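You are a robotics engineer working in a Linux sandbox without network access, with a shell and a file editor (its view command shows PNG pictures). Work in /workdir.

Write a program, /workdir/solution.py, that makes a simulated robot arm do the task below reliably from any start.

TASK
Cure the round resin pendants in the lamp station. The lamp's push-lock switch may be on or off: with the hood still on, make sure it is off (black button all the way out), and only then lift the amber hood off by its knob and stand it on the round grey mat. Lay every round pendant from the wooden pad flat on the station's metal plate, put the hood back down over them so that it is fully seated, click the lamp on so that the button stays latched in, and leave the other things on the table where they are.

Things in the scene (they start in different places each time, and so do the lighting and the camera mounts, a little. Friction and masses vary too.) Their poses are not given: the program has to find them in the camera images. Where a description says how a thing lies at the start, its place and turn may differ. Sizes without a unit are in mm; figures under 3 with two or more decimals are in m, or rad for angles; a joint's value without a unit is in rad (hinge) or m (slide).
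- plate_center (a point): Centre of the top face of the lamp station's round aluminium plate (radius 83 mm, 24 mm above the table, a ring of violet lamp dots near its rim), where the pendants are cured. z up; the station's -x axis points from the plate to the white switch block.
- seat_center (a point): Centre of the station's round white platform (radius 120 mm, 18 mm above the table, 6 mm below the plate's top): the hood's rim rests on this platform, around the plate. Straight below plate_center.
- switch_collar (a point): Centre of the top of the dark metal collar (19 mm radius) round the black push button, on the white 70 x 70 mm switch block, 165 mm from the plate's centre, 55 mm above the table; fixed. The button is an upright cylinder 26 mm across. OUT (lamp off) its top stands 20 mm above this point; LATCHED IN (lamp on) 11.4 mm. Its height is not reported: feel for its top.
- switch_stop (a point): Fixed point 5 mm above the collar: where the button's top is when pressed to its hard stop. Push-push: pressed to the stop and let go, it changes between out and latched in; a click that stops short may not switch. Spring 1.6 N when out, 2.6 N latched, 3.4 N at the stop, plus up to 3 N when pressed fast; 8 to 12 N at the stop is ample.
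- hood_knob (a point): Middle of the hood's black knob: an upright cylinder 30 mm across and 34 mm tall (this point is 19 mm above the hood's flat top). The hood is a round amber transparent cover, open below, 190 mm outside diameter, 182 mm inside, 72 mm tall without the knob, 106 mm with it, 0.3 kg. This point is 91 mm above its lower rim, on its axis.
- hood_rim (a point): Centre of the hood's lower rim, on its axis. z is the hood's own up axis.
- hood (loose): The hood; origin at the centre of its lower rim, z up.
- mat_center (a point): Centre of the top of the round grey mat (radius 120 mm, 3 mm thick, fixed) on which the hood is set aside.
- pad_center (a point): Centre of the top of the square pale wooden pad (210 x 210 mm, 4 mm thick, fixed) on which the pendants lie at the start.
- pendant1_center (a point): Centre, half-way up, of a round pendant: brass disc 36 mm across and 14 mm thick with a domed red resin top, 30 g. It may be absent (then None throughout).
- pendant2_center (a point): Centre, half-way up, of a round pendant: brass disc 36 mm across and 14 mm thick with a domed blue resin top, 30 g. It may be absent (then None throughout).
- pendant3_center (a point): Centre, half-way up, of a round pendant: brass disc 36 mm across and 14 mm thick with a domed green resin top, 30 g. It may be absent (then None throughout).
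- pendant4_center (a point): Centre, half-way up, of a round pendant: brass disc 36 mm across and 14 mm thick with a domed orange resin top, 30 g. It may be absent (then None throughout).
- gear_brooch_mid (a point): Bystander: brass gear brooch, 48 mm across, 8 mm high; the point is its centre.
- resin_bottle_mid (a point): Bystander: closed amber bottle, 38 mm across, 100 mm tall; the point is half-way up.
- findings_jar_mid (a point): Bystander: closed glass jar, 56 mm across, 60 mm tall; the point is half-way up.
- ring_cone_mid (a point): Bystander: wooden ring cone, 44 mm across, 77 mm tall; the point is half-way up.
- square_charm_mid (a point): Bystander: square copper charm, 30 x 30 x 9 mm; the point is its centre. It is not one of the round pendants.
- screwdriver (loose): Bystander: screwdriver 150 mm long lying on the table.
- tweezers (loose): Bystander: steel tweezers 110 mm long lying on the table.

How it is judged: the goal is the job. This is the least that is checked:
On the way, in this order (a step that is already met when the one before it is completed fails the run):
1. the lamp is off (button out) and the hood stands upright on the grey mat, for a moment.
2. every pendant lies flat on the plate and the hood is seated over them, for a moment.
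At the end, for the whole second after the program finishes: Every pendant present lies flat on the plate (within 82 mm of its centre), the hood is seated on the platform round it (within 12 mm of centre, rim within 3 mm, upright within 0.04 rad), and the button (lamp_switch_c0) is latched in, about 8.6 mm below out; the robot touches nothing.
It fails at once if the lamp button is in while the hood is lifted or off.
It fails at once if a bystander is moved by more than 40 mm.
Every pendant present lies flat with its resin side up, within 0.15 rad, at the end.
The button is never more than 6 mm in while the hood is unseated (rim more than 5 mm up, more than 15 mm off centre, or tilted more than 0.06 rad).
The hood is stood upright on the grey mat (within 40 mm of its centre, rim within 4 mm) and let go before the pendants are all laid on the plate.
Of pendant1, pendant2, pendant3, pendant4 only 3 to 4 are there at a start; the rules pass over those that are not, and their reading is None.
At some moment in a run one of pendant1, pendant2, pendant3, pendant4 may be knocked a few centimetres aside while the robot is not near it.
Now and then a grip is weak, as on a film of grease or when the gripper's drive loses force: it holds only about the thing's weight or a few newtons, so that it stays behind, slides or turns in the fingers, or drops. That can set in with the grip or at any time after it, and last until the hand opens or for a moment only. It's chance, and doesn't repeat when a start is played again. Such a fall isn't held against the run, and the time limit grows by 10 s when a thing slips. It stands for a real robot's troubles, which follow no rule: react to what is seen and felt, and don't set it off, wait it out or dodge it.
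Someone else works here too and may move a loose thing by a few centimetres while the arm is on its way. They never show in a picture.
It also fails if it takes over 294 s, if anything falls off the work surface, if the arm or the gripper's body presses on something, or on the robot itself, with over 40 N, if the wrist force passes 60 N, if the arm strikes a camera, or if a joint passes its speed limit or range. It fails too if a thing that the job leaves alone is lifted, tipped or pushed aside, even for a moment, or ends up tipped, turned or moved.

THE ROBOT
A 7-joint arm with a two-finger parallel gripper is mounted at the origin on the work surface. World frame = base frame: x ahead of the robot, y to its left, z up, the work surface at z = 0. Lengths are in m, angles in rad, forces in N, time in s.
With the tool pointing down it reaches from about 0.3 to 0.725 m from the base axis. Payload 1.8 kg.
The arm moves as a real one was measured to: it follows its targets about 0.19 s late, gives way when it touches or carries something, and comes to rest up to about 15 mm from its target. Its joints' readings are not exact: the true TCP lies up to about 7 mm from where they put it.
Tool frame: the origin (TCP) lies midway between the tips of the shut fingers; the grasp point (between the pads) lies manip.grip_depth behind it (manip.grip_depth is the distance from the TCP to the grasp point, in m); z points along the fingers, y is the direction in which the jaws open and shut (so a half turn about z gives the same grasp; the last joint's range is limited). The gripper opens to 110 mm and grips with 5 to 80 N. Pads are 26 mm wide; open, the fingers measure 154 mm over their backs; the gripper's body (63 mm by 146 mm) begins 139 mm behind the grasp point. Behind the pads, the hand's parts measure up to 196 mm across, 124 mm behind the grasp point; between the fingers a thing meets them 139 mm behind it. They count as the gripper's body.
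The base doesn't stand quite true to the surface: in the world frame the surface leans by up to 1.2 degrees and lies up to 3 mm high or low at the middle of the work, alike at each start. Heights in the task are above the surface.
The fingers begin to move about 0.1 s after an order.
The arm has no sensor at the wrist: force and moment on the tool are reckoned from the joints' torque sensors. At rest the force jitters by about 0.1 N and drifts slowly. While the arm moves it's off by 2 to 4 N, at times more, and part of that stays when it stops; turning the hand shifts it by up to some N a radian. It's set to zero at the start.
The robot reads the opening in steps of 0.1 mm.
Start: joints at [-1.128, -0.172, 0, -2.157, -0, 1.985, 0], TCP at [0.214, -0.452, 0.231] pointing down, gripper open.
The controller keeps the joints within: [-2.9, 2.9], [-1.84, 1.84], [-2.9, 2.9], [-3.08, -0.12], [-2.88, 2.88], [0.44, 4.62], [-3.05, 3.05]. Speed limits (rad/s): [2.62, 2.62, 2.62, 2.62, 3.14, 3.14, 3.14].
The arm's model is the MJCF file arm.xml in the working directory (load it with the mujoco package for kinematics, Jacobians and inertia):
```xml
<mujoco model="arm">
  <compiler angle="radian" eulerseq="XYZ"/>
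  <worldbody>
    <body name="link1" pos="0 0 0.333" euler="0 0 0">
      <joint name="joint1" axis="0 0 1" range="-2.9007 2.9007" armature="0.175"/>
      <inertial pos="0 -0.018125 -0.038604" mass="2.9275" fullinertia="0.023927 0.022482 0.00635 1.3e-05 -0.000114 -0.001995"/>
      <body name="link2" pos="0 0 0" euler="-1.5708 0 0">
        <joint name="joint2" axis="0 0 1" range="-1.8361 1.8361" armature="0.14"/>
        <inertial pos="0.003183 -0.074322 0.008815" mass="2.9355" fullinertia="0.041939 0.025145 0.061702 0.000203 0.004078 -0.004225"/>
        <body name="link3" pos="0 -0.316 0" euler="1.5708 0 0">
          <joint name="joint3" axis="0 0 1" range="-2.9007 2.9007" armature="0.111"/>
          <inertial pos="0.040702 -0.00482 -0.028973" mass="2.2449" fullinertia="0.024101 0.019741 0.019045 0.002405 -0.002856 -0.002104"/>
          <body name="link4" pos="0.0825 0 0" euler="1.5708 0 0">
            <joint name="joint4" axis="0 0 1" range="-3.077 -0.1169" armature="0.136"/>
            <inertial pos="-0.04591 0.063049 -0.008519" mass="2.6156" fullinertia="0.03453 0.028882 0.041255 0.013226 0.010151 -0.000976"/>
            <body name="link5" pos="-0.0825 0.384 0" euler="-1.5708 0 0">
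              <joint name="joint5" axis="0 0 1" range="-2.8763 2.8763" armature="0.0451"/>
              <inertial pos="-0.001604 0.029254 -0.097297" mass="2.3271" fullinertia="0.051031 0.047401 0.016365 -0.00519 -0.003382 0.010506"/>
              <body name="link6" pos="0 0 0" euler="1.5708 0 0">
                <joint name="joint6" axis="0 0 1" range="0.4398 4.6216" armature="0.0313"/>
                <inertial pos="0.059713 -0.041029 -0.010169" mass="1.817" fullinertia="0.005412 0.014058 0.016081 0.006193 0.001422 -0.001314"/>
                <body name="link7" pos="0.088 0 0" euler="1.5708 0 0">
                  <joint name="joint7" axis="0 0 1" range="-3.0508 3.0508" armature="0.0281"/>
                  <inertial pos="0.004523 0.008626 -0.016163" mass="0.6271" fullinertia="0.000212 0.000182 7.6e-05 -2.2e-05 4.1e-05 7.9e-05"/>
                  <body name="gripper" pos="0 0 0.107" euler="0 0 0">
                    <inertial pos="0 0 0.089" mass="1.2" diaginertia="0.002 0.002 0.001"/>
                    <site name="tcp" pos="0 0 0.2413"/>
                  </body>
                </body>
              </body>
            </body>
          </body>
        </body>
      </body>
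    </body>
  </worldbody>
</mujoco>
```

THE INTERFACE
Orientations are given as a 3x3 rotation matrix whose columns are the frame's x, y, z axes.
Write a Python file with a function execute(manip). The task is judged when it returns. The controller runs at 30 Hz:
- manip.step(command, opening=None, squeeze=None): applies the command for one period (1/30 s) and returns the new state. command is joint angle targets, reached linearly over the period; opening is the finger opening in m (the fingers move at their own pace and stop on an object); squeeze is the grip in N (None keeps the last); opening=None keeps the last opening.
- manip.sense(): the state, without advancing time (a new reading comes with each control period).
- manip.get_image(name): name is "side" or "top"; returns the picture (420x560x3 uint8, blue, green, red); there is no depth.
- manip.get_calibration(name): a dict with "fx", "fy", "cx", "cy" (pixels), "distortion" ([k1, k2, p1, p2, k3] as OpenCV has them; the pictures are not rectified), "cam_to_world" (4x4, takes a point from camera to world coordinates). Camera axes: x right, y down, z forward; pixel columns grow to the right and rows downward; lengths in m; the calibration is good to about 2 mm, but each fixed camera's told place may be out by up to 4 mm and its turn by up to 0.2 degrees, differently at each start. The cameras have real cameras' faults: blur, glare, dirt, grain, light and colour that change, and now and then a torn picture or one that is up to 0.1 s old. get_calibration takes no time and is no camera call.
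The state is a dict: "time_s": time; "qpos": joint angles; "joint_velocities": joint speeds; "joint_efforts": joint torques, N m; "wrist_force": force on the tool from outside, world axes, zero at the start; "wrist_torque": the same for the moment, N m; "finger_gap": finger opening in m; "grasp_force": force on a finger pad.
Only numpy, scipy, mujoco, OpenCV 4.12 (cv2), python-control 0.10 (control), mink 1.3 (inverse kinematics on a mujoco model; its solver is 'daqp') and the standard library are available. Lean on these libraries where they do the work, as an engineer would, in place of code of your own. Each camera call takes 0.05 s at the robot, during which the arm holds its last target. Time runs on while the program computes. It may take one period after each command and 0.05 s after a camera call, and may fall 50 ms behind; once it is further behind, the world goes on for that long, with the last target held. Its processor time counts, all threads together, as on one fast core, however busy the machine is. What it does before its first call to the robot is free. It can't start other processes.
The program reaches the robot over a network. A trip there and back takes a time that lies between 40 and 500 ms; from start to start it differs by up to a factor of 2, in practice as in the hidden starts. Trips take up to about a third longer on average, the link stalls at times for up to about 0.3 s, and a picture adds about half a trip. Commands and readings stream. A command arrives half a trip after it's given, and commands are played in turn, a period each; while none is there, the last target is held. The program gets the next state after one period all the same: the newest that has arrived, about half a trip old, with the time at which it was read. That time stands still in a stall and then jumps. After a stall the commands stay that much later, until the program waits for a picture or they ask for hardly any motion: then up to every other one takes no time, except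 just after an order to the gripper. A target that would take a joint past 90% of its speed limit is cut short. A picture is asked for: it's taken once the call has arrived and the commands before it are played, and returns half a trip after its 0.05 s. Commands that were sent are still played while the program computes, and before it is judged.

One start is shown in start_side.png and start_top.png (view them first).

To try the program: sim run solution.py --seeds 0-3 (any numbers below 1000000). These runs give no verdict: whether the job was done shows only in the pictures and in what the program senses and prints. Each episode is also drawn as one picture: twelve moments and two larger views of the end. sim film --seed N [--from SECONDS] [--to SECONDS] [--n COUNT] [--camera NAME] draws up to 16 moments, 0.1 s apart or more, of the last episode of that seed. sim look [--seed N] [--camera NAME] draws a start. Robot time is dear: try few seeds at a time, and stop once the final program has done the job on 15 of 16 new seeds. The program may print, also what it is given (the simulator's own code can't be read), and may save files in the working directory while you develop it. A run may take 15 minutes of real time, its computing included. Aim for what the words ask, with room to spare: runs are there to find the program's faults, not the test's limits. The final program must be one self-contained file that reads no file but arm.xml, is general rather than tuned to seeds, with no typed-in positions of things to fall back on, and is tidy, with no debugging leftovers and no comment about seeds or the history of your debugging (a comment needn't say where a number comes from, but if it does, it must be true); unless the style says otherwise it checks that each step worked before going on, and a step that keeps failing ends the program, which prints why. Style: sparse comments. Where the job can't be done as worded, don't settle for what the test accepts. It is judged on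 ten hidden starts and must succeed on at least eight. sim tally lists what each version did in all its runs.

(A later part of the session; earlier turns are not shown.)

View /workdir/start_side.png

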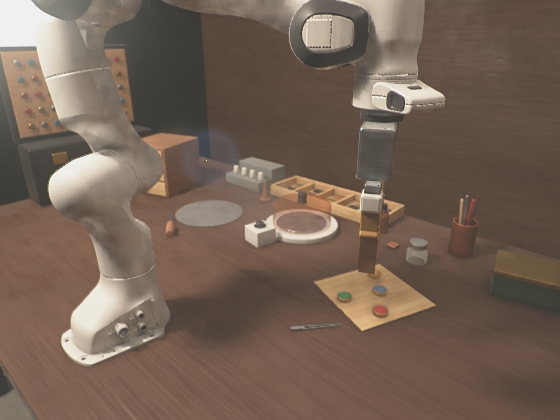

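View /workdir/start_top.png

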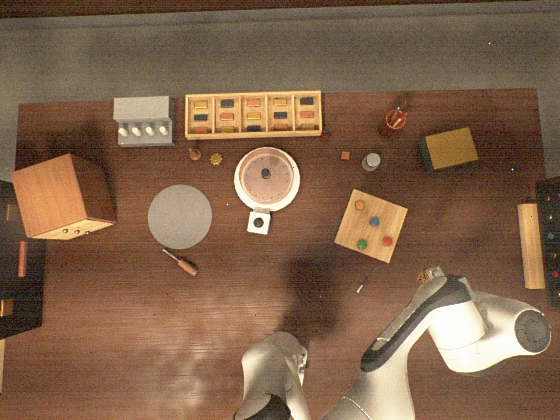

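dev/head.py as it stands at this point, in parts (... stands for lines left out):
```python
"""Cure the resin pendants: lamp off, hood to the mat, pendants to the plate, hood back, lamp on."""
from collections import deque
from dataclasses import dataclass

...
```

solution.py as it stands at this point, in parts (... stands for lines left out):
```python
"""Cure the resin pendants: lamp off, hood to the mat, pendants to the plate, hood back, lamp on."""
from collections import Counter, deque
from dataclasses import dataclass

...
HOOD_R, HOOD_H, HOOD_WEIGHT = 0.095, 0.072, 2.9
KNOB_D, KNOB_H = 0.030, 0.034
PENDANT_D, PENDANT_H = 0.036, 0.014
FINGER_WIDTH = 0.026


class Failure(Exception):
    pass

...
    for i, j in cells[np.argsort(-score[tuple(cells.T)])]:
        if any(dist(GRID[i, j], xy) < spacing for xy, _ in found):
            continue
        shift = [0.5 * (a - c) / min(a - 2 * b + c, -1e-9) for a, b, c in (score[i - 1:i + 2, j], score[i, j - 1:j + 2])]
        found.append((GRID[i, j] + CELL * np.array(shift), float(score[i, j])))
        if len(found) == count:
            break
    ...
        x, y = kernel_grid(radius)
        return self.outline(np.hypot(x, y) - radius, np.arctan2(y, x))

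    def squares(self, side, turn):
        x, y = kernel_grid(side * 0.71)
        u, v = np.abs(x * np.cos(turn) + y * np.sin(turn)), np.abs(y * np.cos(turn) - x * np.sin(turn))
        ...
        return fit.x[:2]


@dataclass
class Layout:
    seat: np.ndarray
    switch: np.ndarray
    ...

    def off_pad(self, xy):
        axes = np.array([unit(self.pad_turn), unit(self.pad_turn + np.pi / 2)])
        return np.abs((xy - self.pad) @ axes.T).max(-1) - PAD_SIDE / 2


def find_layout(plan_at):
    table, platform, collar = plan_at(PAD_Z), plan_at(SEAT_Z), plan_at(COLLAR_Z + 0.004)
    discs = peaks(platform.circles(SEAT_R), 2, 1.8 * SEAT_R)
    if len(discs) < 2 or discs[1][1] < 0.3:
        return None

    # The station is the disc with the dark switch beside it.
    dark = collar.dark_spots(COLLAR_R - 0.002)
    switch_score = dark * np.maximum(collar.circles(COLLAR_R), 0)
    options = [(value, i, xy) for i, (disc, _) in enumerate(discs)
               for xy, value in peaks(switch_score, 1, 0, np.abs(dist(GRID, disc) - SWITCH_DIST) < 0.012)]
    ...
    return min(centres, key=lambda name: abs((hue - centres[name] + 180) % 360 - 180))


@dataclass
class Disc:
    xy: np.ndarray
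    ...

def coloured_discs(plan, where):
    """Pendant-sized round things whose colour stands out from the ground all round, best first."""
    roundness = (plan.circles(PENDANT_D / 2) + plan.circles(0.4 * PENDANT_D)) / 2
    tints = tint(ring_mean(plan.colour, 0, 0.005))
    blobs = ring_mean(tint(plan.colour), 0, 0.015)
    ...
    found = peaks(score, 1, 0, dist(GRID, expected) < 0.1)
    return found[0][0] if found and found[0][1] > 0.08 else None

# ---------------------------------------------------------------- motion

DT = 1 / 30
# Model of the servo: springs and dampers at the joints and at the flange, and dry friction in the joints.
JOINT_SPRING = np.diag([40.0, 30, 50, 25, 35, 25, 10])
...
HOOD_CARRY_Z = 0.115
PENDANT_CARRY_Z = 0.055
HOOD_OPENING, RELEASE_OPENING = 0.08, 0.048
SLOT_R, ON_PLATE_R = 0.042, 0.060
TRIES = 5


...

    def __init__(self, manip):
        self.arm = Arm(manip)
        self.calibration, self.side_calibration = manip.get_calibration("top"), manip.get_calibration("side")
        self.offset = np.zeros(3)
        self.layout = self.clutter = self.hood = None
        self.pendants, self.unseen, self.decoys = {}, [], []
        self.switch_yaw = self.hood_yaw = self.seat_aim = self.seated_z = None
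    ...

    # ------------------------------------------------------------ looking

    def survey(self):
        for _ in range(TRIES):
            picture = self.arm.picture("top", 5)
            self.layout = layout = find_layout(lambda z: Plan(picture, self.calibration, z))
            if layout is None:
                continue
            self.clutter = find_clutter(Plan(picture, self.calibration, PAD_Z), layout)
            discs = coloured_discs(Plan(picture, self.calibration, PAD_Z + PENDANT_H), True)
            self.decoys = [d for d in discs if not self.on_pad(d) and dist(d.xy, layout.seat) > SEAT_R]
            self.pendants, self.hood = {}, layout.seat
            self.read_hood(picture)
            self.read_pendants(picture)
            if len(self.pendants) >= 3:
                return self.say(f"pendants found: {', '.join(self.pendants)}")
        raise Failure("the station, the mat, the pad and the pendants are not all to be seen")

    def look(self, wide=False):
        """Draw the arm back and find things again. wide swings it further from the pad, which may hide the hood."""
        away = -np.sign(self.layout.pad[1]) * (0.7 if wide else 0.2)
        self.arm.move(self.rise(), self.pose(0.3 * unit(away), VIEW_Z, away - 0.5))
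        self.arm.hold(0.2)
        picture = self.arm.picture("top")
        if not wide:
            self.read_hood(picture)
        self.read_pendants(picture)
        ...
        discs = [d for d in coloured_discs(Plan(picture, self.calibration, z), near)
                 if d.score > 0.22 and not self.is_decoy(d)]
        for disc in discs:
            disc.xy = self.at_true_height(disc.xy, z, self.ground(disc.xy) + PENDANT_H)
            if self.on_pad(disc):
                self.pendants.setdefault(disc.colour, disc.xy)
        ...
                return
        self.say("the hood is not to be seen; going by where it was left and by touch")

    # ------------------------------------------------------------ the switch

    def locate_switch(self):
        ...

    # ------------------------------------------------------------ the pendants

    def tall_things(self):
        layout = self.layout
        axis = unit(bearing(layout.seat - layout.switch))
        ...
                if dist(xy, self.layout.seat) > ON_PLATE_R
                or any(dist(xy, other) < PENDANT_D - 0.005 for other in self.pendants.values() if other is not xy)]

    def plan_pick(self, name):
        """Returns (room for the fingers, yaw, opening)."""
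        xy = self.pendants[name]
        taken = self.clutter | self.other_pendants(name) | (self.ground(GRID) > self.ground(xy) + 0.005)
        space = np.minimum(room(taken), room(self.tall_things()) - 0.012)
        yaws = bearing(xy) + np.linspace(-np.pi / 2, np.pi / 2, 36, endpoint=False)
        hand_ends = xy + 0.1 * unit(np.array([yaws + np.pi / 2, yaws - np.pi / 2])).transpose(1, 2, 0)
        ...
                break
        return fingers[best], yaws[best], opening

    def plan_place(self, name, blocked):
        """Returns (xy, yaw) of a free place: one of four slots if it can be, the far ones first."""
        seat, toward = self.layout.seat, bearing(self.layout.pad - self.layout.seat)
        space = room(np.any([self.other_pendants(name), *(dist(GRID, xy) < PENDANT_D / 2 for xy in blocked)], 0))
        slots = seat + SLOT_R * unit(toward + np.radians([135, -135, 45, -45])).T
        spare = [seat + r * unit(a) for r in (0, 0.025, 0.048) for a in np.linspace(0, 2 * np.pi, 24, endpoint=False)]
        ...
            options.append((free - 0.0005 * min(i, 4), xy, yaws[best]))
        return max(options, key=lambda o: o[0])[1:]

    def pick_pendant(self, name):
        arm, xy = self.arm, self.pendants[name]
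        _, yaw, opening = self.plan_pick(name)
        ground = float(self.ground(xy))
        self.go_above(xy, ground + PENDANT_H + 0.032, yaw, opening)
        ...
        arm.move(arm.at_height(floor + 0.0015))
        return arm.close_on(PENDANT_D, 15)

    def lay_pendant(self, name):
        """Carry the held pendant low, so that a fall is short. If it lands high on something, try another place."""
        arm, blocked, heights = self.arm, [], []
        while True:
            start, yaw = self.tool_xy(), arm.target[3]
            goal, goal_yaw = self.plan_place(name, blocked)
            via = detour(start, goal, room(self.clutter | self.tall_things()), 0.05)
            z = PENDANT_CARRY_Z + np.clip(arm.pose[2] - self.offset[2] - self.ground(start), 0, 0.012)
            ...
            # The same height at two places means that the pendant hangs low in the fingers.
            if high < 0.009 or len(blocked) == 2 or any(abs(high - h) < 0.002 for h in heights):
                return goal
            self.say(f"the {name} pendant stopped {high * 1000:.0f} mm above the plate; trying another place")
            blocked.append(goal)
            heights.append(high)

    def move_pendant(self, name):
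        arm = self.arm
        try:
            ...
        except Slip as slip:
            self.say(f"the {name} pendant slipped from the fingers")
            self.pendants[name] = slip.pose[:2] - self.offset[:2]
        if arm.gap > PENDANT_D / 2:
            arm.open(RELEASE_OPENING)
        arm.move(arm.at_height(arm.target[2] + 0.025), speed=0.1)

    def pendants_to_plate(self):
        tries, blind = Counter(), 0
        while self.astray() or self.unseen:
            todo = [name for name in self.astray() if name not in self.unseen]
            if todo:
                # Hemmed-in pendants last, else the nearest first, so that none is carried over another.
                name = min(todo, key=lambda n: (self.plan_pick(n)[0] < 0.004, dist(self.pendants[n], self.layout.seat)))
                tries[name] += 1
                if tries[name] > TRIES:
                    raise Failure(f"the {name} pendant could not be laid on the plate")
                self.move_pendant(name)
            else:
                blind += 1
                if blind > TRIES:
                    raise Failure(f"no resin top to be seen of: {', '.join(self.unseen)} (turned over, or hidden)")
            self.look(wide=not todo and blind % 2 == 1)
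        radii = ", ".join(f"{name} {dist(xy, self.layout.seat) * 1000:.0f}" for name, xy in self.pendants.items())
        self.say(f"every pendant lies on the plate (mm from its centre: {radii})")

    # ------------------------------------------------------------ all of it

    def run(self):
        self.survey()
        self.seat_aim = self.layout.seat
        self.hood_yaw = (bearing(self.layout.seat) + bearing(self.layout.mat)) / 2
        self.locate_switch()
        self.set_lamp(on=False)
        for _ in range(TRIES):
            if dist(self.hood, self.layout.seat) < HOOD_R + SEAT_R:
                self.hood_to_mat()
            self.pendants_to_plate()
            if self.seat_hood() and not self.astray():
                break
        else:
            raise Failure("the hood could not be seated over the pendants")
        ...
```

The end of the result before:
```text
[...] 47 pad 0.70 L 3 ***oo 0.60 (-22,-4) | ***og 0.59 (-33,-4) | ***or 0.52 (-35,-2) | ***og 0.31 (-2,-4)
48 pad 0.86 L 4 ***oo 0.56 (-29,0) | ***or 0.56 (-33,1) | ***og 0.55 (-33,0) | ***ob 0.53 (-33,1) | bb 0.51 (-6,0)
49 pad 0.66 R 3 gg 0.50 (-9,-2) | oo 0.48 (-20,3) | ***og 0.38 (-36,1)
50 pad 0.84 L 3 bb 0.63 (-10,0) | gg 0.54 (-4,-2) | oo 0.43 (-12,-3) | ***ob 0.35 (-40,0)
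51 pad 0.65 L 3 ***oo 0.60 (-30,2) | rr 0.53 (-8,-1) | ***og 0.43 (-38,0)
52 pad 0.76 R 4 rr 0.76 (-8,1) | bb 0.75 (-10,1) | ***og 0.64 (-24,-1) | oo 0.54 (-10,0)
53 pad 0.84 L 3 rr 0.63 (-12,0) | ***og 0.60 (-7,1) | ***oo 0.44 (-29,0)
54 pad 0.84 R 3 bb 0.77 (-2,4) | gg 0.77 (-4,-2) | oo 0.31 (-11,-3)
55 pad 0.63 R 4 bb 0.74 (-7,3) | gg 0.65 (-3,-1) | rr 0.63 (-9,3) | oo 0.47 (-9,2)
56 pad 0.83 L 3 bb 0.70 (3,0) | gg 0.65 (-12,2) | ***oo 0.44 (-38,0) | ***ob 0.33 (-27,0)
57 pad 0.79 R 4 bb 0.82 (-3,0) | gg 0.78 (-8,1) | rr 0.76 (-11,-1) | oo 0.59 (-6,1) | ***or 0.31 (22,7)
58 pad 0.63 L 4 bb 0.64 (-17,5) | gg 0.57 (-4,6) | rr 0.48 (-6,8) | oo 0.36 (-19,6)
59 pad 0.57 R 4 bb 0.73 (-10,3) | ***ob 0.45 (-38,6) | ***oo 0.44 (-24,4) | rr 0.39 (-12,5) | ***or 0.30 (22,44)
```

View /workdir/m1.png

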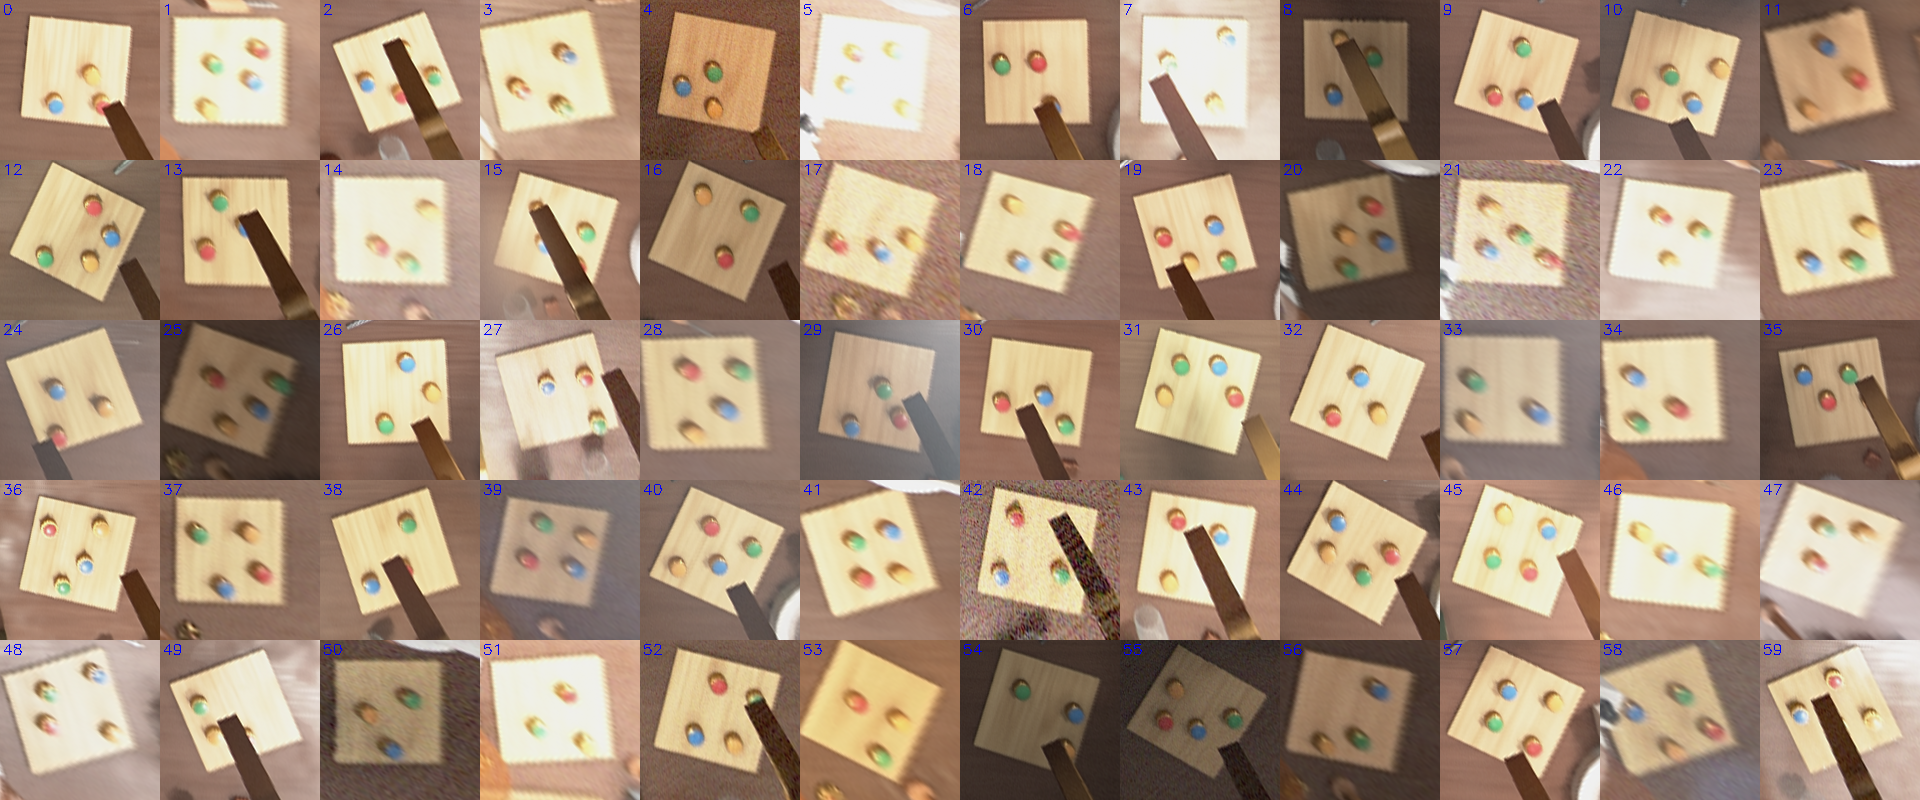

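```bash
cd /workdir; python3 - <<'E'
def rep(a,b,new):
    global s
    i=s.index(a);j=s.index(b,i);s=s[:i]+new+s[j:]
def sub(a,b,n=1):
    global s
    assert s.count(a)==n,(a,s.count(a));s=s.replace(a,b)
s=open('dev/v1.py').read()
sub("from collections import Counter, deque","from collections import deque")
sub('''        shift = [0.5 * (a - c) / min(a - 2 * b + c, -1e-9) for a, b, c in (score[i - 1:i + 2, j], score[i, j - 1:j + 2])]
''','''        lines = score[i - 1:i + 2, j], score[i, j - 1:j + 2]
        shift = [0.5 * (a - c) / min(a - 2 * b + c, -1e-9) for a, b, c in lines]
''')
sub("    def squares(self","    def pendant_shapes(self):\n        return (self.circles(PENDANT_D / 2) + self.circles(0.4 * PENDANT_D)) / 2\n\n    def squares(self")
sub("roundness = (plan.circles(PENDANT_D / 2) + plan.circles(0.4 * PENDANT_D)) / 2","roundness = plan.pendant_shapes()")
sub("@dataclass\nclass Disc","@dataclass(eq=False)\nclass Disc")
sub('''        return np.abs((xy - self.pad) @ axes.T).max(-1) - PAD_SIDE / 2
''','''        return np.abs((xy - self.pad) @ axes.T).max(-1) - PAD_SIDE / 2

    def on_block(self, xy):
        turn = bearing(self.seat - self.switch)
        axes = np.array([unit(turn), unit(turn + np.pi / 2)])
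        return np.abs((xy - self.switch) @ axes.T).max(-1) < BLOCK_SIDE / 2

    def ground(self, xy):
        r = dist(xy, self.seat)
        return np.select([r < PLATE_R, r < SEAT_R, self.off_pad(xy) < 0, dist(xy, self.mat) < MAT_R],
                         [PLATE_Z, SEAT_Z, PAD_Z, MAT_Z], 0.0)
''')
sub('''

# ---------------------------------------------------------------- motion''','''

class Scene:
    """Where things are, in the top camera's coordinates."""

    def __init__(self, calibrations, layout, top):
        self.calibrations, self.layout = calibrations, layout
        self.clutter = find_clutter(self.plan("top", top, PAD_Z), layout)
        discs = coloured_discs(self.plan("top", top, PAD_Z + PENDANT_H), True)
        self.decoys = [d for d in discs if not self.on_pad(d) and dist(d.xy, layout.seat) > SEAT_R]
        self.hood = layout.seat
        self.pendants, self.count = [], MIN_PENDANTS

    def plan(self, camera, picture, z):
        return Plan(picture, self.calibrations[camera], z)

    def eye(self, camera):
        return np.asarray(self.calibrations[camera]["cam_to_world"])[:3, 3]

    def on_pad(self, disc):
        """Near the pad's edge a disc has to be a clear one, as the corners look a little round."""
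        return self.layout.off_pad(disc.xy) < (0 if disc.score > 0.35 else -0.02)

    def is_decoy(self, disc):
        """True for round things that lay off the pad at the start."""
        return any(dist(disc.xy, d.xy) < 0.015 and (disc.score < d.score + 0.2 or d.score > 0.3) for d in self.decoys)

    def under_hood(self, xy):
        return dist(xy, self.hood) < HOOD_R + 0.01

    def update_hood(self, top):
        layout = self.layout
        for expected in (self.hood, layout.seat, layout.mat):
            base = SEAT_Z if dist(expected, layout.seat) < SEAT_R else MAT_Z
            found = find_hood(lambda z: self.plan("top", top, z), expected, base)
            if found is not None:
                self.hood = found
                return True
        return False

    def side_discs(self, side):
        """Discs on the pad and the plate in the side view, lined up with the top view by the pad and the switch."""
        layout = self.layout
        pad = self.plan("side", side, PAD_Z).squares(PAD_SIDE, layout.pad_turn)
        switch = self.plan("side", side, COLLAR_Z + 0.003).dark_spots(COLLAR_R)
        found = []
        for z, marks, mark in ((PAD_Z, pad, layout.pad), (PLATE_Z, switch, layout.switch)):
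            for seen, _ in peaks(marks, 1, 0, dist(GRID, mark) < 0.05):
                for disc in coloured_discs(self.plan("side", side, z + PENDANT_H),
                                           layout.ground(GRID - seen + mark) == z):
                    # The brass wall draws a disc towards the camera, most of all one of its own colour.
                    ray = unit(bearing(disc.xy - self.eye("side")[:2]))
                    disc.xy = disc.xy - seen + mark + ray * (0.022 if disc.colour == "orange" else 0.007)
                    found.append(disc)
        return sorted((d for d in found if d.score > 0.4 and layout.ground(d.xy) in (PAD_Z, PLATE_Z)),
                      key=lambda d: (d.colour == "orange", -d.score))

    def in_line(self, xy, disc, depth):
        """True where xy lies within depth of a side-view disc along the line of sight, and close across it."""
        ray = unit(bearing(disc.xy - self.eye("side")[:2]))
        return (np.abs((xy - disc.xy) @ ray) < depth) & (np.abs((xy - disc.xy) @ [-ray[1], ray[0]]) < 0.016)

    def discs(self, top, side):
        """Discs from above, helped out by the side view where glare washes them out."""
        layout, z, eye = self.layout, PAD_Z + PENDANT_H, self.eye("top")
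        near = dist(GRID, nearest_on_segment(GRID, layout.pad, layout.seat)) < 0.22
        near &= ~self.under_hood(GRID) & ~layout.on_block(GRID)
        discs = [d for d in coloured_discs(self.plan("top", top, z), near) if d.score > 0.22 and not self.is_decoy(d)]
        for disc in discs:
            disc.xy = eye[:2] + (disc.xy - eye[:2]) * (eye[2] - layout.ground(disc.xy) - PENDANT_H) / (eye[2] - z)
        for other in self.side_discs(side):
            same = [d for d in discs if self.in_line(d.xy, other, 0.04)]
            if same:
                disc = min(same, key=lambda d: dist(d.xy, other.xy))
                disc.score = max(disc.score, min(other.score, 0.5))
                if other.colour != "orange":
                    disc.colour = other.colour
            elif not self.under_hood(other.xy):
                shapes = self.plan("top", top, layout.ground(other.xy) + PENDANT_H).pendant_shapes()
                faint = [xy for xy, value in peaks(shapes, 1, 0, self.in_line(GRID, other, 0.02)) if value > 0.2]
                last = [p.xy for p in self.pendants if self.in_line(p.xy, other, 0.02)]
                discs.append(Disc([*faint, *last, other.xy][0], 0.35, other.colour))
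        return discs

    def update_pendants(self, top, side):
        """Those under the hood are kept as they were. Elsewhere than on the pad or the station, only a
        missing pendant is looked for."""
        covered = [p for p in self.pendants if self.under_hood(p.xy)]
        discs = sorted(self.discs(top, side), key=lambda d: -d.score)
        sure = [d for d in discs if self.on_pad(d) or dist(d.xy, self.layout.seat) < SEAT_R]
        others = [d for d in discs if d not in sure and d.score > 0.3]
        if covered:
            escaped = [d for d in others if d.score > 0.45 and any(dist(d.xy, p.xy) < 0.1 for p in self.pendants)]
            self.pendants = covered + [d for d in sure if d.score > 0.3] + escaped
            return
        self.count = max(self.count, min(sum(d.score > 0.28 for d in sure), MAX_PENDANTS))
        others.sort(key=lambda d: 1.5 * min((dist(d.xy, p.xy) for p in self.pendants), default=0) - d.score)
        clear, faint = [d for d in sure if d.score > 0.28], [d for d in sure if d.score <= 0.28]
        self.pendants = (clear + others + faint)[:self.count]

    def astray(self):
        """The pendants that do not lie well inside the plate, each on its own."""
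        return [p for p in self.pendants if dist(p.xy, self.layout.seat) > ON_PLATE_R
                or any(dist(p.xy, other.xy) < PENDANT_D - 0.005 for other in self.pendants if other is not p)]

    def brass_coloured(self):
        return sum(p.colour == "orange" for p in self.pendants)

    def tall_things(self):
        return self.layout.on_block(GRID) | (dist(GRID, self.hood) < HOOD_R)

    def other_pendants(self, pendant, also=()):
        taken = np.zeros(GRID.shape[:2], bool)
        for xy in [*(p.xy for p in self.pendants if p is not pendant), *also]:
            taken |= dist(GRID, xy) < PENDANT_D / 2
        return taken


# ---------------------------------------------------------------- motion''')
sub("FINGER_WIDTH = 0.026\n","FINGER_WIDTH = 0.026\nSLOT_R, ON_PLATE_R = 0.042, 0.060  # pendants are laid at the first radius and accepted within the second\nMIN_PENDANTS, MAX_PENDANTS = 3, 4\n")
sub("SLOT_R, ON_PLATE_R = 0.042, 0.060\nTRIES","TRIES")
rep("        self.calibration, self.side_calibration","    def say(",'''        self.calibrations = {camera: manip.get_calibration(camera) for camera in ("top", "side")}
        self.offset = np.zeros(3)
        self.scene = self.layout = None
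        self.switch_yaw = self.hood_yaw = self.seat_aim = self.seated_z = None
        self.orange_pendants = 0

''')
rep("    def survey(self)","    # ------------------------------------------------------------ the switch",'''    def survey(self):
        for _ in range(TRIES):
            top = self.arm.picture("top", 5)
            self.layout = find_layout(lambda z: Plan(top, self.calibrations["top"], z))
            if self.layout is not None:
                self.scene = Scene(self.calibrations, self.layout, top)
                self.read(top)
                return self.say(f"pendants seen: {', '.join(p.colour for p in self.scene.pendants)}")
        raise Failure("the station, the mat and the pad are not all to be seen")

    def read(self, top, hood=True):
        if hood and not self.scene.update_hood(top):
            self.say("the hood is not to be seen; going by where it was left and by touch")
        self.scene.update_pendants(top, self.arm.picture("side"))

    def look(self, wide=False):
        """Draw the arm back and find things again. wide swings it further from the pad, which may hide the hood."""
        away = -np.sign(self.layout.pad[1]) * (0.7 if wide else 0.2)
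        self.arm.move(self.rise(), self.pose(0.3 * unit(away), VIEW_Z, away - 0.5))
        self.arm.hold(0.2)
        self.read(self.arm.picture("top"), hood=not wide)

''')
i=s.index("class Job");head,job=s[:i],s[i:]
s=job
rep("    def tall_things","    def plan_pick","")
import re
s=re.sub(r"self\.hood\b","self.scene.hood",s).replace("self.clutter","self.scene.clutter").replace("self.tall_things","self.scene.tall_things").replace("self.ground","self.layout.ground").replace("self.astray","self.scene.astray")
sub("def plan_pick(self, name)","def plan_pick(self, pendant)")
sub('''        xy = self.pendants[name]
        taken = self.scene.clutter | self.other_pendants(name) | (self.layout.ground(GRID) > self.layout.ground(xy) + 0.005)
        space = np.minimum(room(taken), room(self.scene.tall_things()) - 0.012)''','''        scene, ground, xy = self.scene, self.layout.ground, pendant.xy
        taken = scene.clutter | scene.other_pendants(pendant) | (ground(GRID) > ground(xy) + 0.005)
        space = np.minimum(room(taken), room(scene.tall_things()) - 0.012)''')
sub("room(self.scene.clutter), hand_ends","room(scene.clutter), hand_ends")
sub("def plan_place(self, name, blocked)","def plan_place(self, pendant, blocked)")
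sub("room(np.any([self.other_pendants(name), *(dist(GRID, xy) < PENDANT_D / 2 for xy in blocked)], 0))","room(self.scene.other_pendants(pendant, also=blocked))")
sub("def pick_pendant(self, name)","def pick_pendant(self, pendant)");sub("self.arm, self.pendants[name]","self.arm, pendant.xy");sub("self.plan_pick(name)","self.plan_pick(pendant)")
sub("def lay_pendant(self, name)","def lay_pendant(self, pendant)");sub("self.plan_place(name, blocked)","self.plan_place(pendant, blocked)")
sub('f"the {name} pendant stopped {high * 1000:.0f} mm above the plate; trying another place"','f"the {pendant.colour} pendant stopped {high * 1000:.0f} mm above the plate; trying elsewhere"')
rep("    def move_pendant","        if arm.gap > PENDANT_D / 2",'''    def move_pendant(self, pendant):
        arm = self.arm
        try:
            if self.pick_pendant(pendant):
                pendant.xy = self.lay_pendant(pendant)
            else:
                self.say(f"missed the {pendant.colour} pendant")
        except Slip as slip:
            self.say(f"the {pendant.colour} pendant slipped from the fingers")
            pendant.xy = slip.pose[:2] - self.offset[:2]
''')
rep("    def pendants_to_plate","    # ------------------------------------------------------------ all of it",'''    def pendants_to_plate(self):
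        scene, seat, moves, doubts = self.scene, self.layout.seat, 0, 0
        while True:
            if scene.astray():
                moves += 1
                if moves > scene.count + TRIES:
                    raise Failure("the pendants could not all be laid on the plate")
                # Hemmed-in pendants last, else the nearest first, so that none is carried over another.
                self.move_pendant(min(scene.astray(), key=lambda p: (self.plan_pick(p)[0] < 0.004, dist(p.xy, seat))))
                self.look()
                continue
            if len(scene.pendants) < scene.count:
                doubt = f"only {len(scene.pendants)} of {scene.count} pendants are to be seen"
            elif scene.brass_coloured() > self.orange_pendants:
                doubt = "a pendant lies with its brass side up"
            else:
                radii = ", ".join(f"{p.colour} {dist(p.xy, seat) * 1000:.0f}" for p in scene.pendants)
                return self.say(f"every pendant lies on the plate (mm from its centre: {radii})")
            doubts += 1
            if doubts > TRIES:
                raise Failure(doubt)
            self.look(wide=doubts % 2 == 1)

''')
sub('''        self.set_lamp(on=False)
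        for _ in range(TRIES):
            if dist(self.scene.hood, self.layout.seat) < HOOD_R + SEAT_R:
                self.hood_to_mat()
            self.pendants_to_plate()
''','''        self.set_lamp(on=False)
        self.hood_to_mat()
        for _ in range(TRIES):
            if dist(self.scene.hood, self.layout.seat) < HOOD_R + SEAT_R:
                self.hood_to_mat()
            self.pendants_to_plate()
''')
sub("        self.orange_pendants = 0\n","")
sub("scene.brass_coloured() > self.orange_pendants","scene.turned_over()")
sub('''        goal = spots[np.argmax(np.minimum(sample(room(self.scene.clutter), spots), MAT_R + 0.005) - 0.3 * dist(spots, mat))]
''','''        free = np.minimum(sample(room(self.scene.clutter), spots), MAT_R + 0.005)
        goal = spots[np.argmax(free - 0.3 * dist(spots, mat))]
''')
sub('''            if top is not None and abs(top - self.offset[2] - MAT_Z - HOOD_H) < 0.018 and dist(self.scene.hood, mat) < 0.03:
                return self.say(f"hood stands on the mat, {dist(self.scene.hood, mat) * 1000:.0f} mm from its centre")''','''            aside = dist(self.scene.hood, mat)
            if top is not None and abs(top - self.offset[2] - MAT_Z - HOOD_H) < 0.018 and aside < 0.03:
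                return self.say(f"hood stands on the mat, {aside * 1000:.0f} mm from its centre")''')
sub("        self.hood_to_mat()\n        for _ in","        for _ in")
s=head+s
sub('''    def brass_coloured(self):
        return sum(p.colour == "orange" for p in self.pendants)
''','''    def turned_over(self):
        """A brass underside looks orange, so it shows as one orange pendant too many."""
        return sum(p.colour == "orange" for p in self.pendants) > self.has_orange
''')
sub("        self.pendants, self.count = [], MIN_PENDANTS\n","        self.pendants, self.count, self.has_orange = [], MIN_PENDANTS, False\n")
sub('''        self.pendants = (clear + others + faint)[:self.count]
''','''        self.pendants = (clear + others + faint)[:self.count]
        if all(dist(p.xy, self.layout.seat) > SEAT_R for p in self.pendants):
            self.has_orange |= any(p.colour == "orange" for p in self.pendants)
''')
open('solution.py','w').write(s)
E
awk 'length>120{print FILENAME": "FNR}' solution.py
cat > dev/tsc.py <<'E'
exec(open('solution.py').read())
import pickle,glob,time
np.set_printoptions(precision=0,suppress=True,linewidth=200)
show=lambda S:' '.join('%s%.2f%s'%(p.colour[0],p.score,p.xy*1e3) for p in S.pendants)+' n=%d %s'%(S.count,'TURNED' if S.turned_over() else '')
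for f in sorted(glob.glob('data/r_*.pkl')):
    cal,log,ims=pickle.load(open(f,'rb'));G=[]
    for t,n,im in ims:
        if n=='side': G.append([im.astype('f4'),[]])
        else: G[-1][1].append(im)
    G=[g for g in G if g[1]]
    top=lambda k:np.median(G[k][1][:3],0).astype('f4')
    L=find_layout(lambda z:Plan(top(0),cal['top'],z));S=Scene(cal,L,top(0));print(f)
    for k in range(len(G)):
        t=time.time();ok=S.update_hood(top(k));S.update_pendants(top(k),G[k][0]);t=time.time()-t
        B=Scene.__new__(Scene);B.__dict__.update(S.__dict__);B.pendants=[]
        blind=B.discs(top(k)*0+200,G[k][0])
        print('  ',k,ok,'%.1fs'%t,show(S),'| side only:',[(d.colour[0],int(min(dist(d.xy,p.xy) for p in S.pendants)*1e3)) for d in blind])
E
python3 dev/tsc.py
```

```text
data/r_353286.pkl
   0 True 1.6s b0.87[ 402. -259.] r0.81[ 499. -251.] o0.76[ 431. -163.] n=3  | side only: [('b', 0), ('r', 2), ('o', 13)]
   1 True 2.0s b0.83[ 415. -317.] r0.82[ 499. -251.] o0.73[ 430. -163.] n=3  | side only: [('b', 2), ('r', 2), ('o', 14)]
   2 True 1.7s r0.83[ 499. -251.] b0.82[ 415. -317.] o0.76[ 432. -164.] n=3  | side only: [('b', 2), ('r', 2), ('o', 14)]
   3 True 1.8s o0.86[603. 196.] r0.82[ 499. -251.] b0.82[ 415. -317.] n=3  | side only: [('b', 2), ('r', 2), ('o', 15)]
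   4 True 2.0s r0.93[551. 217.] o0.86[603. 196.] b0.83[ 415. -317.] n=3  | side only: [('b', 2), ('r', 4), ('o', 15)]
   5 True 2.5s r0.93[551. 217.] o0.86[603. 196.] b0.84[583. 138.] n=3  | side only: [('b', 9), ('r', 3), ('o', 15)]
   6 True 1.7s r0.93[551. 217.] o0.86[603. 196.] b0.85[583. 138.] n=3  | side only: [('b', 8), ('r', 3), ('o', 15)]
   7 True 2.1s r0.93[551. 217.] o0.86[603. 196.] b0.85[583. 138.] n=3  | side only: []
   8 True 2.4s r0.93[551. 217.] o0.86[603. 196.] b0.84[583. 138.] n=3  | side only: [('b', 9), ('r', 3), ('o', 15)]
   9 True 2.2s r0.93[551. 217.] o0.86[603. 196.] b0.84[583. 138.] n=3  | side only: []
   10 True 1.8s r0.93[551. 217.] o0.86[603. 196.] b0.84[583. 138.] n=3  | side only: []
data/r_356730.pkl
   0 True 1.7s b0.85[ 487. -413.] r0.78[ 487. -317.] o0.73[ 426. -337.] n=3  | side only: [('b', 0), ('o', 10), ('o', 1)]
   1 True 2.2s b0.85[ 487. -413.] r0.74[ 487. -317.] o0.67[ 427. -337.] n=3  | side only: [('b', 0), ('r', 1), ('o', 8)]
   2 True 1.7s b0.85[ 487. -413.] o0.68[ 427. -336.] r0.53[521. 100.] n=3  | side only: [('b', 0), ('r', 3), ('o', 8)]
   3 True 1.7s b0.85[ 487. -413.] r0.55[521. 100.] o0.50[596.  86.] n=3  | side only: [('b', 0), ('r', 3), ('o', 4)]
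   4 True 1.8s r0.65[522. 100.] b0.62[579.  27.] o0.57[596.  87.] n=3  | side only: [('r', 2), ('b', 6), ('o', 3)]
   5 True 1.7s r0.65[522. 100.] b0.62[579.  27.] o0.57[596.  87.] n=3  | side only: []
data/r_361312.pkl
   0 True 1.8s b0.68[417. 268.] r0.68[350. 279.] g0.54[342. 361.] o0.54[460. 381.] n=4  | side only: [('o', 11), ('o', 6), ('o', 5), ('o', 5)]
   1 False 2.9s b0.72[417. 268.] r0.70[350. 280.] g0.59[341. 362.] o0.52[461. 383.] n=4  | side only: [('o', 8), ('o', 3), ('o', 5), ('o', 4)]
   2 True 2.8s b0.72[417. 268.] r0.69[350. 280.] g0.60[341. 362.] o0.49[477. 346.] n=4  | side only: [('o', 5), ('o', 3), ('o', 5), ('o', 4)]
   3 True 1.7s r0.70[350. 280.] g0.59[341. 362.] o0.50[477. 346.] b0.69[509. 184.] n=4  | side only: [('o', 2), ('o', 5), ('o', 4)]
   4 True 1.9s o0.77[589.  45.] r0.70[350. 280.] g0.59[341. 362.] b0.69[509. 184.] n=4  | side only: [('o', 3), ('o', 4), ('o', 9)]
   5 True 1.9s r0.83[637.  84.] o0.75[589.  45.] g0.59[342. 361.] b0.69[509. 184.] n=4  | side only: [('o', 5), ('o', 9)]
   6 True 1.6s r0.84[637.  84.] o0.77[589.  45.] g0.72[553.  89.] b0.70[509. 184.] n=4  | side only: [('o', 9)]
   7 True 1.7s r0.83[637.  84.] o0.76[589.  45.] g0.72[553.  88.] b0.67[602. 129.] n=4  | side only: [('o', 8)]
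   8 True 2.2s r0.83[637.  84.] o0.76[589.  45.] g0.72[553.  88.] b0.67[602. 129.] n=4  | side only: []
   9 True 2.3s r0.83[636.  84.] o0.78[589.  46.] g0.72[553.  89.] b0.70[597. 120.] n=4  | side only: []
   10 True 2.0s r0.83[636.  84.] o0.78[589.  46.] g0.72[553.  89.] b0.70[597. 120.] n=4  | side only: []
   11 True 1.8s r0.83[636.  84.] o0.78[589.  46.] g0.72[553.  89.] b0.70[597. 120.] n=4  | side only: []
data/r_369909.pkl
   0 True 1.6s b0.89[478. 392.] r0.76[547. 460.] o0.52[611. 361.] n=3  | side only: [('b', 4), ('r', 3)]
   1 True 1.9s b0.89[478. 391.] r0.78[546. 458.] o0.71[665. 374.] n=3  | side only: [('b', 3), ('r', 0)]
   2 True 1.3s b0.88[478. 391.] r0.78[547. 459.] o0.76[581. -95.] n=3  | side only: [('b', 4), ('r', 3), ('o', 19)]
   3 True 1.5s b0.85[635. -86.] o0.78[580. -96.] r0.74[547. 459.] n=3  | side only: [('b', 12), ('r', 0), ('o', 19)]
   4 True 1.6s r0.82[567. -34.] o0.68[581. -95.] b0.65[637. -86.] n=3  | side only: [('r', 7), ('b', 11), ('o', 17)]
   5 True 1.8s r0.82[567. -34.] o0.68[581. -95.] b0.65[637. -86.] n=3  | side only: []
   6 True 1.4s r0.82[567. -34.] o0.68[581. -95.] b0.65[637. -86.] n=3  | side only: []
data/r_370999.pkl
   0 True 1.8s b0.65[ 489. -350.] r0.59[ 484. -415.] g0.50[ 380. -358.] n=3  | side only: [('b', 2), ('g', 2), ('r', 1)]
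   1 True 2.1s b0.72[ 489. -350.] r0.54[ 484. -414.] g0.79[ 322. -310.] n=3  | side only: [('b', 1), ('r', 2)]
   2 True 1.4s r0.55[ 484. -414.] b0.50[633. -99.] g0.82[ 322. -310.] n=3  | side only: [('r', 3), ('b', 7)]
   3 True 1.6s r0.64[582. -67.] b0.50[ 633. -100.] g0.80[ 322. -309.] n=3  | side only: [('r', 8), ('b', 7)]
   4 True 1.9s r0.65[581. -67.] g0.55[ 603. -148.] b0.50[633. -99.] n=3  | side only: [('g', 6), ('r', 8), ('b', 7)]
   5 True 2.7s r0.65[581. -67.] g0.55[ 603. -148.] b0.50[633. -99.] n=3  | side only: []
   6 True 1.7s r0.65[581. -67.] g0.55[ 603. -148.] b0.50[633. -99.] n=3  | side only: []
data/r_387827.pkl
   0 True 1.5s g0.73[508. 387.] r0.71[448. 406.] b0.70[512. 314.] o0.45[394. 296.] n=4  | side only: [('b', 2), ('g', 0), ('o', 2), ('o', 9)]
   1 True 2.4s g0.75[508. 387.] b0.73[486. 275.] r0.71[448. 407.] o0.49[393. 295.] n=4  | side only: [('b', 3), ('o', 4), ('o', 3), ('o', 5)]
   2 True 1.9s b0.86[553.  -5.] g0.74[508. 387.] r0.71[448. 406.] o0.47[393. 295.] n=4  | side only: [('b', 8), ('o', 3), ('o', 5), ('o', 7)]
   3 True 1.8s b0.87[552.  -5.] o0.83[607.  14.] g0.78[508. 387.] r0.71[448. 407.] n=4  | side only: [('b', 7), ('o', 3), ('o', 4), ('o', 7)]
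   4 True 1.7s o0.86[607.  14.] b0.85[553.  -6.] g0.72[509. 384.] r0.71[448. 407.] n=4  | side only: [('b', 7), ('o', 4), ('o', 3), ('o', 5)]
   5 True 1.7s o0.85[607.  14.] b0.83[553.  -6.] g0.78[534.  47.] r0.71[448. 406.] n=4  | side only: [('b', 8), ('g', 8), ('o', 3), ('o', 7)]
   6 True 1.7s r0.89[588.  67.] b0.85[552.  -6.] o0.85[606.  14.] g0.79[534.  48.] n=4  | side only: [('b', 8), ('r', 0), ('g', 9), ('o', 6)]
   7 True 1.7s r0.89[588.  67.] b0.85[552.  -6.] o0.85[606.  14.] g0.79[534.  48.] n=4  | side only: []
   8 True 2.0s r0.89[588.  67.] b0.85[552.  -6.] o0.85[606.  14.] g0.79[534.  48.] n=4  | side only: []
```

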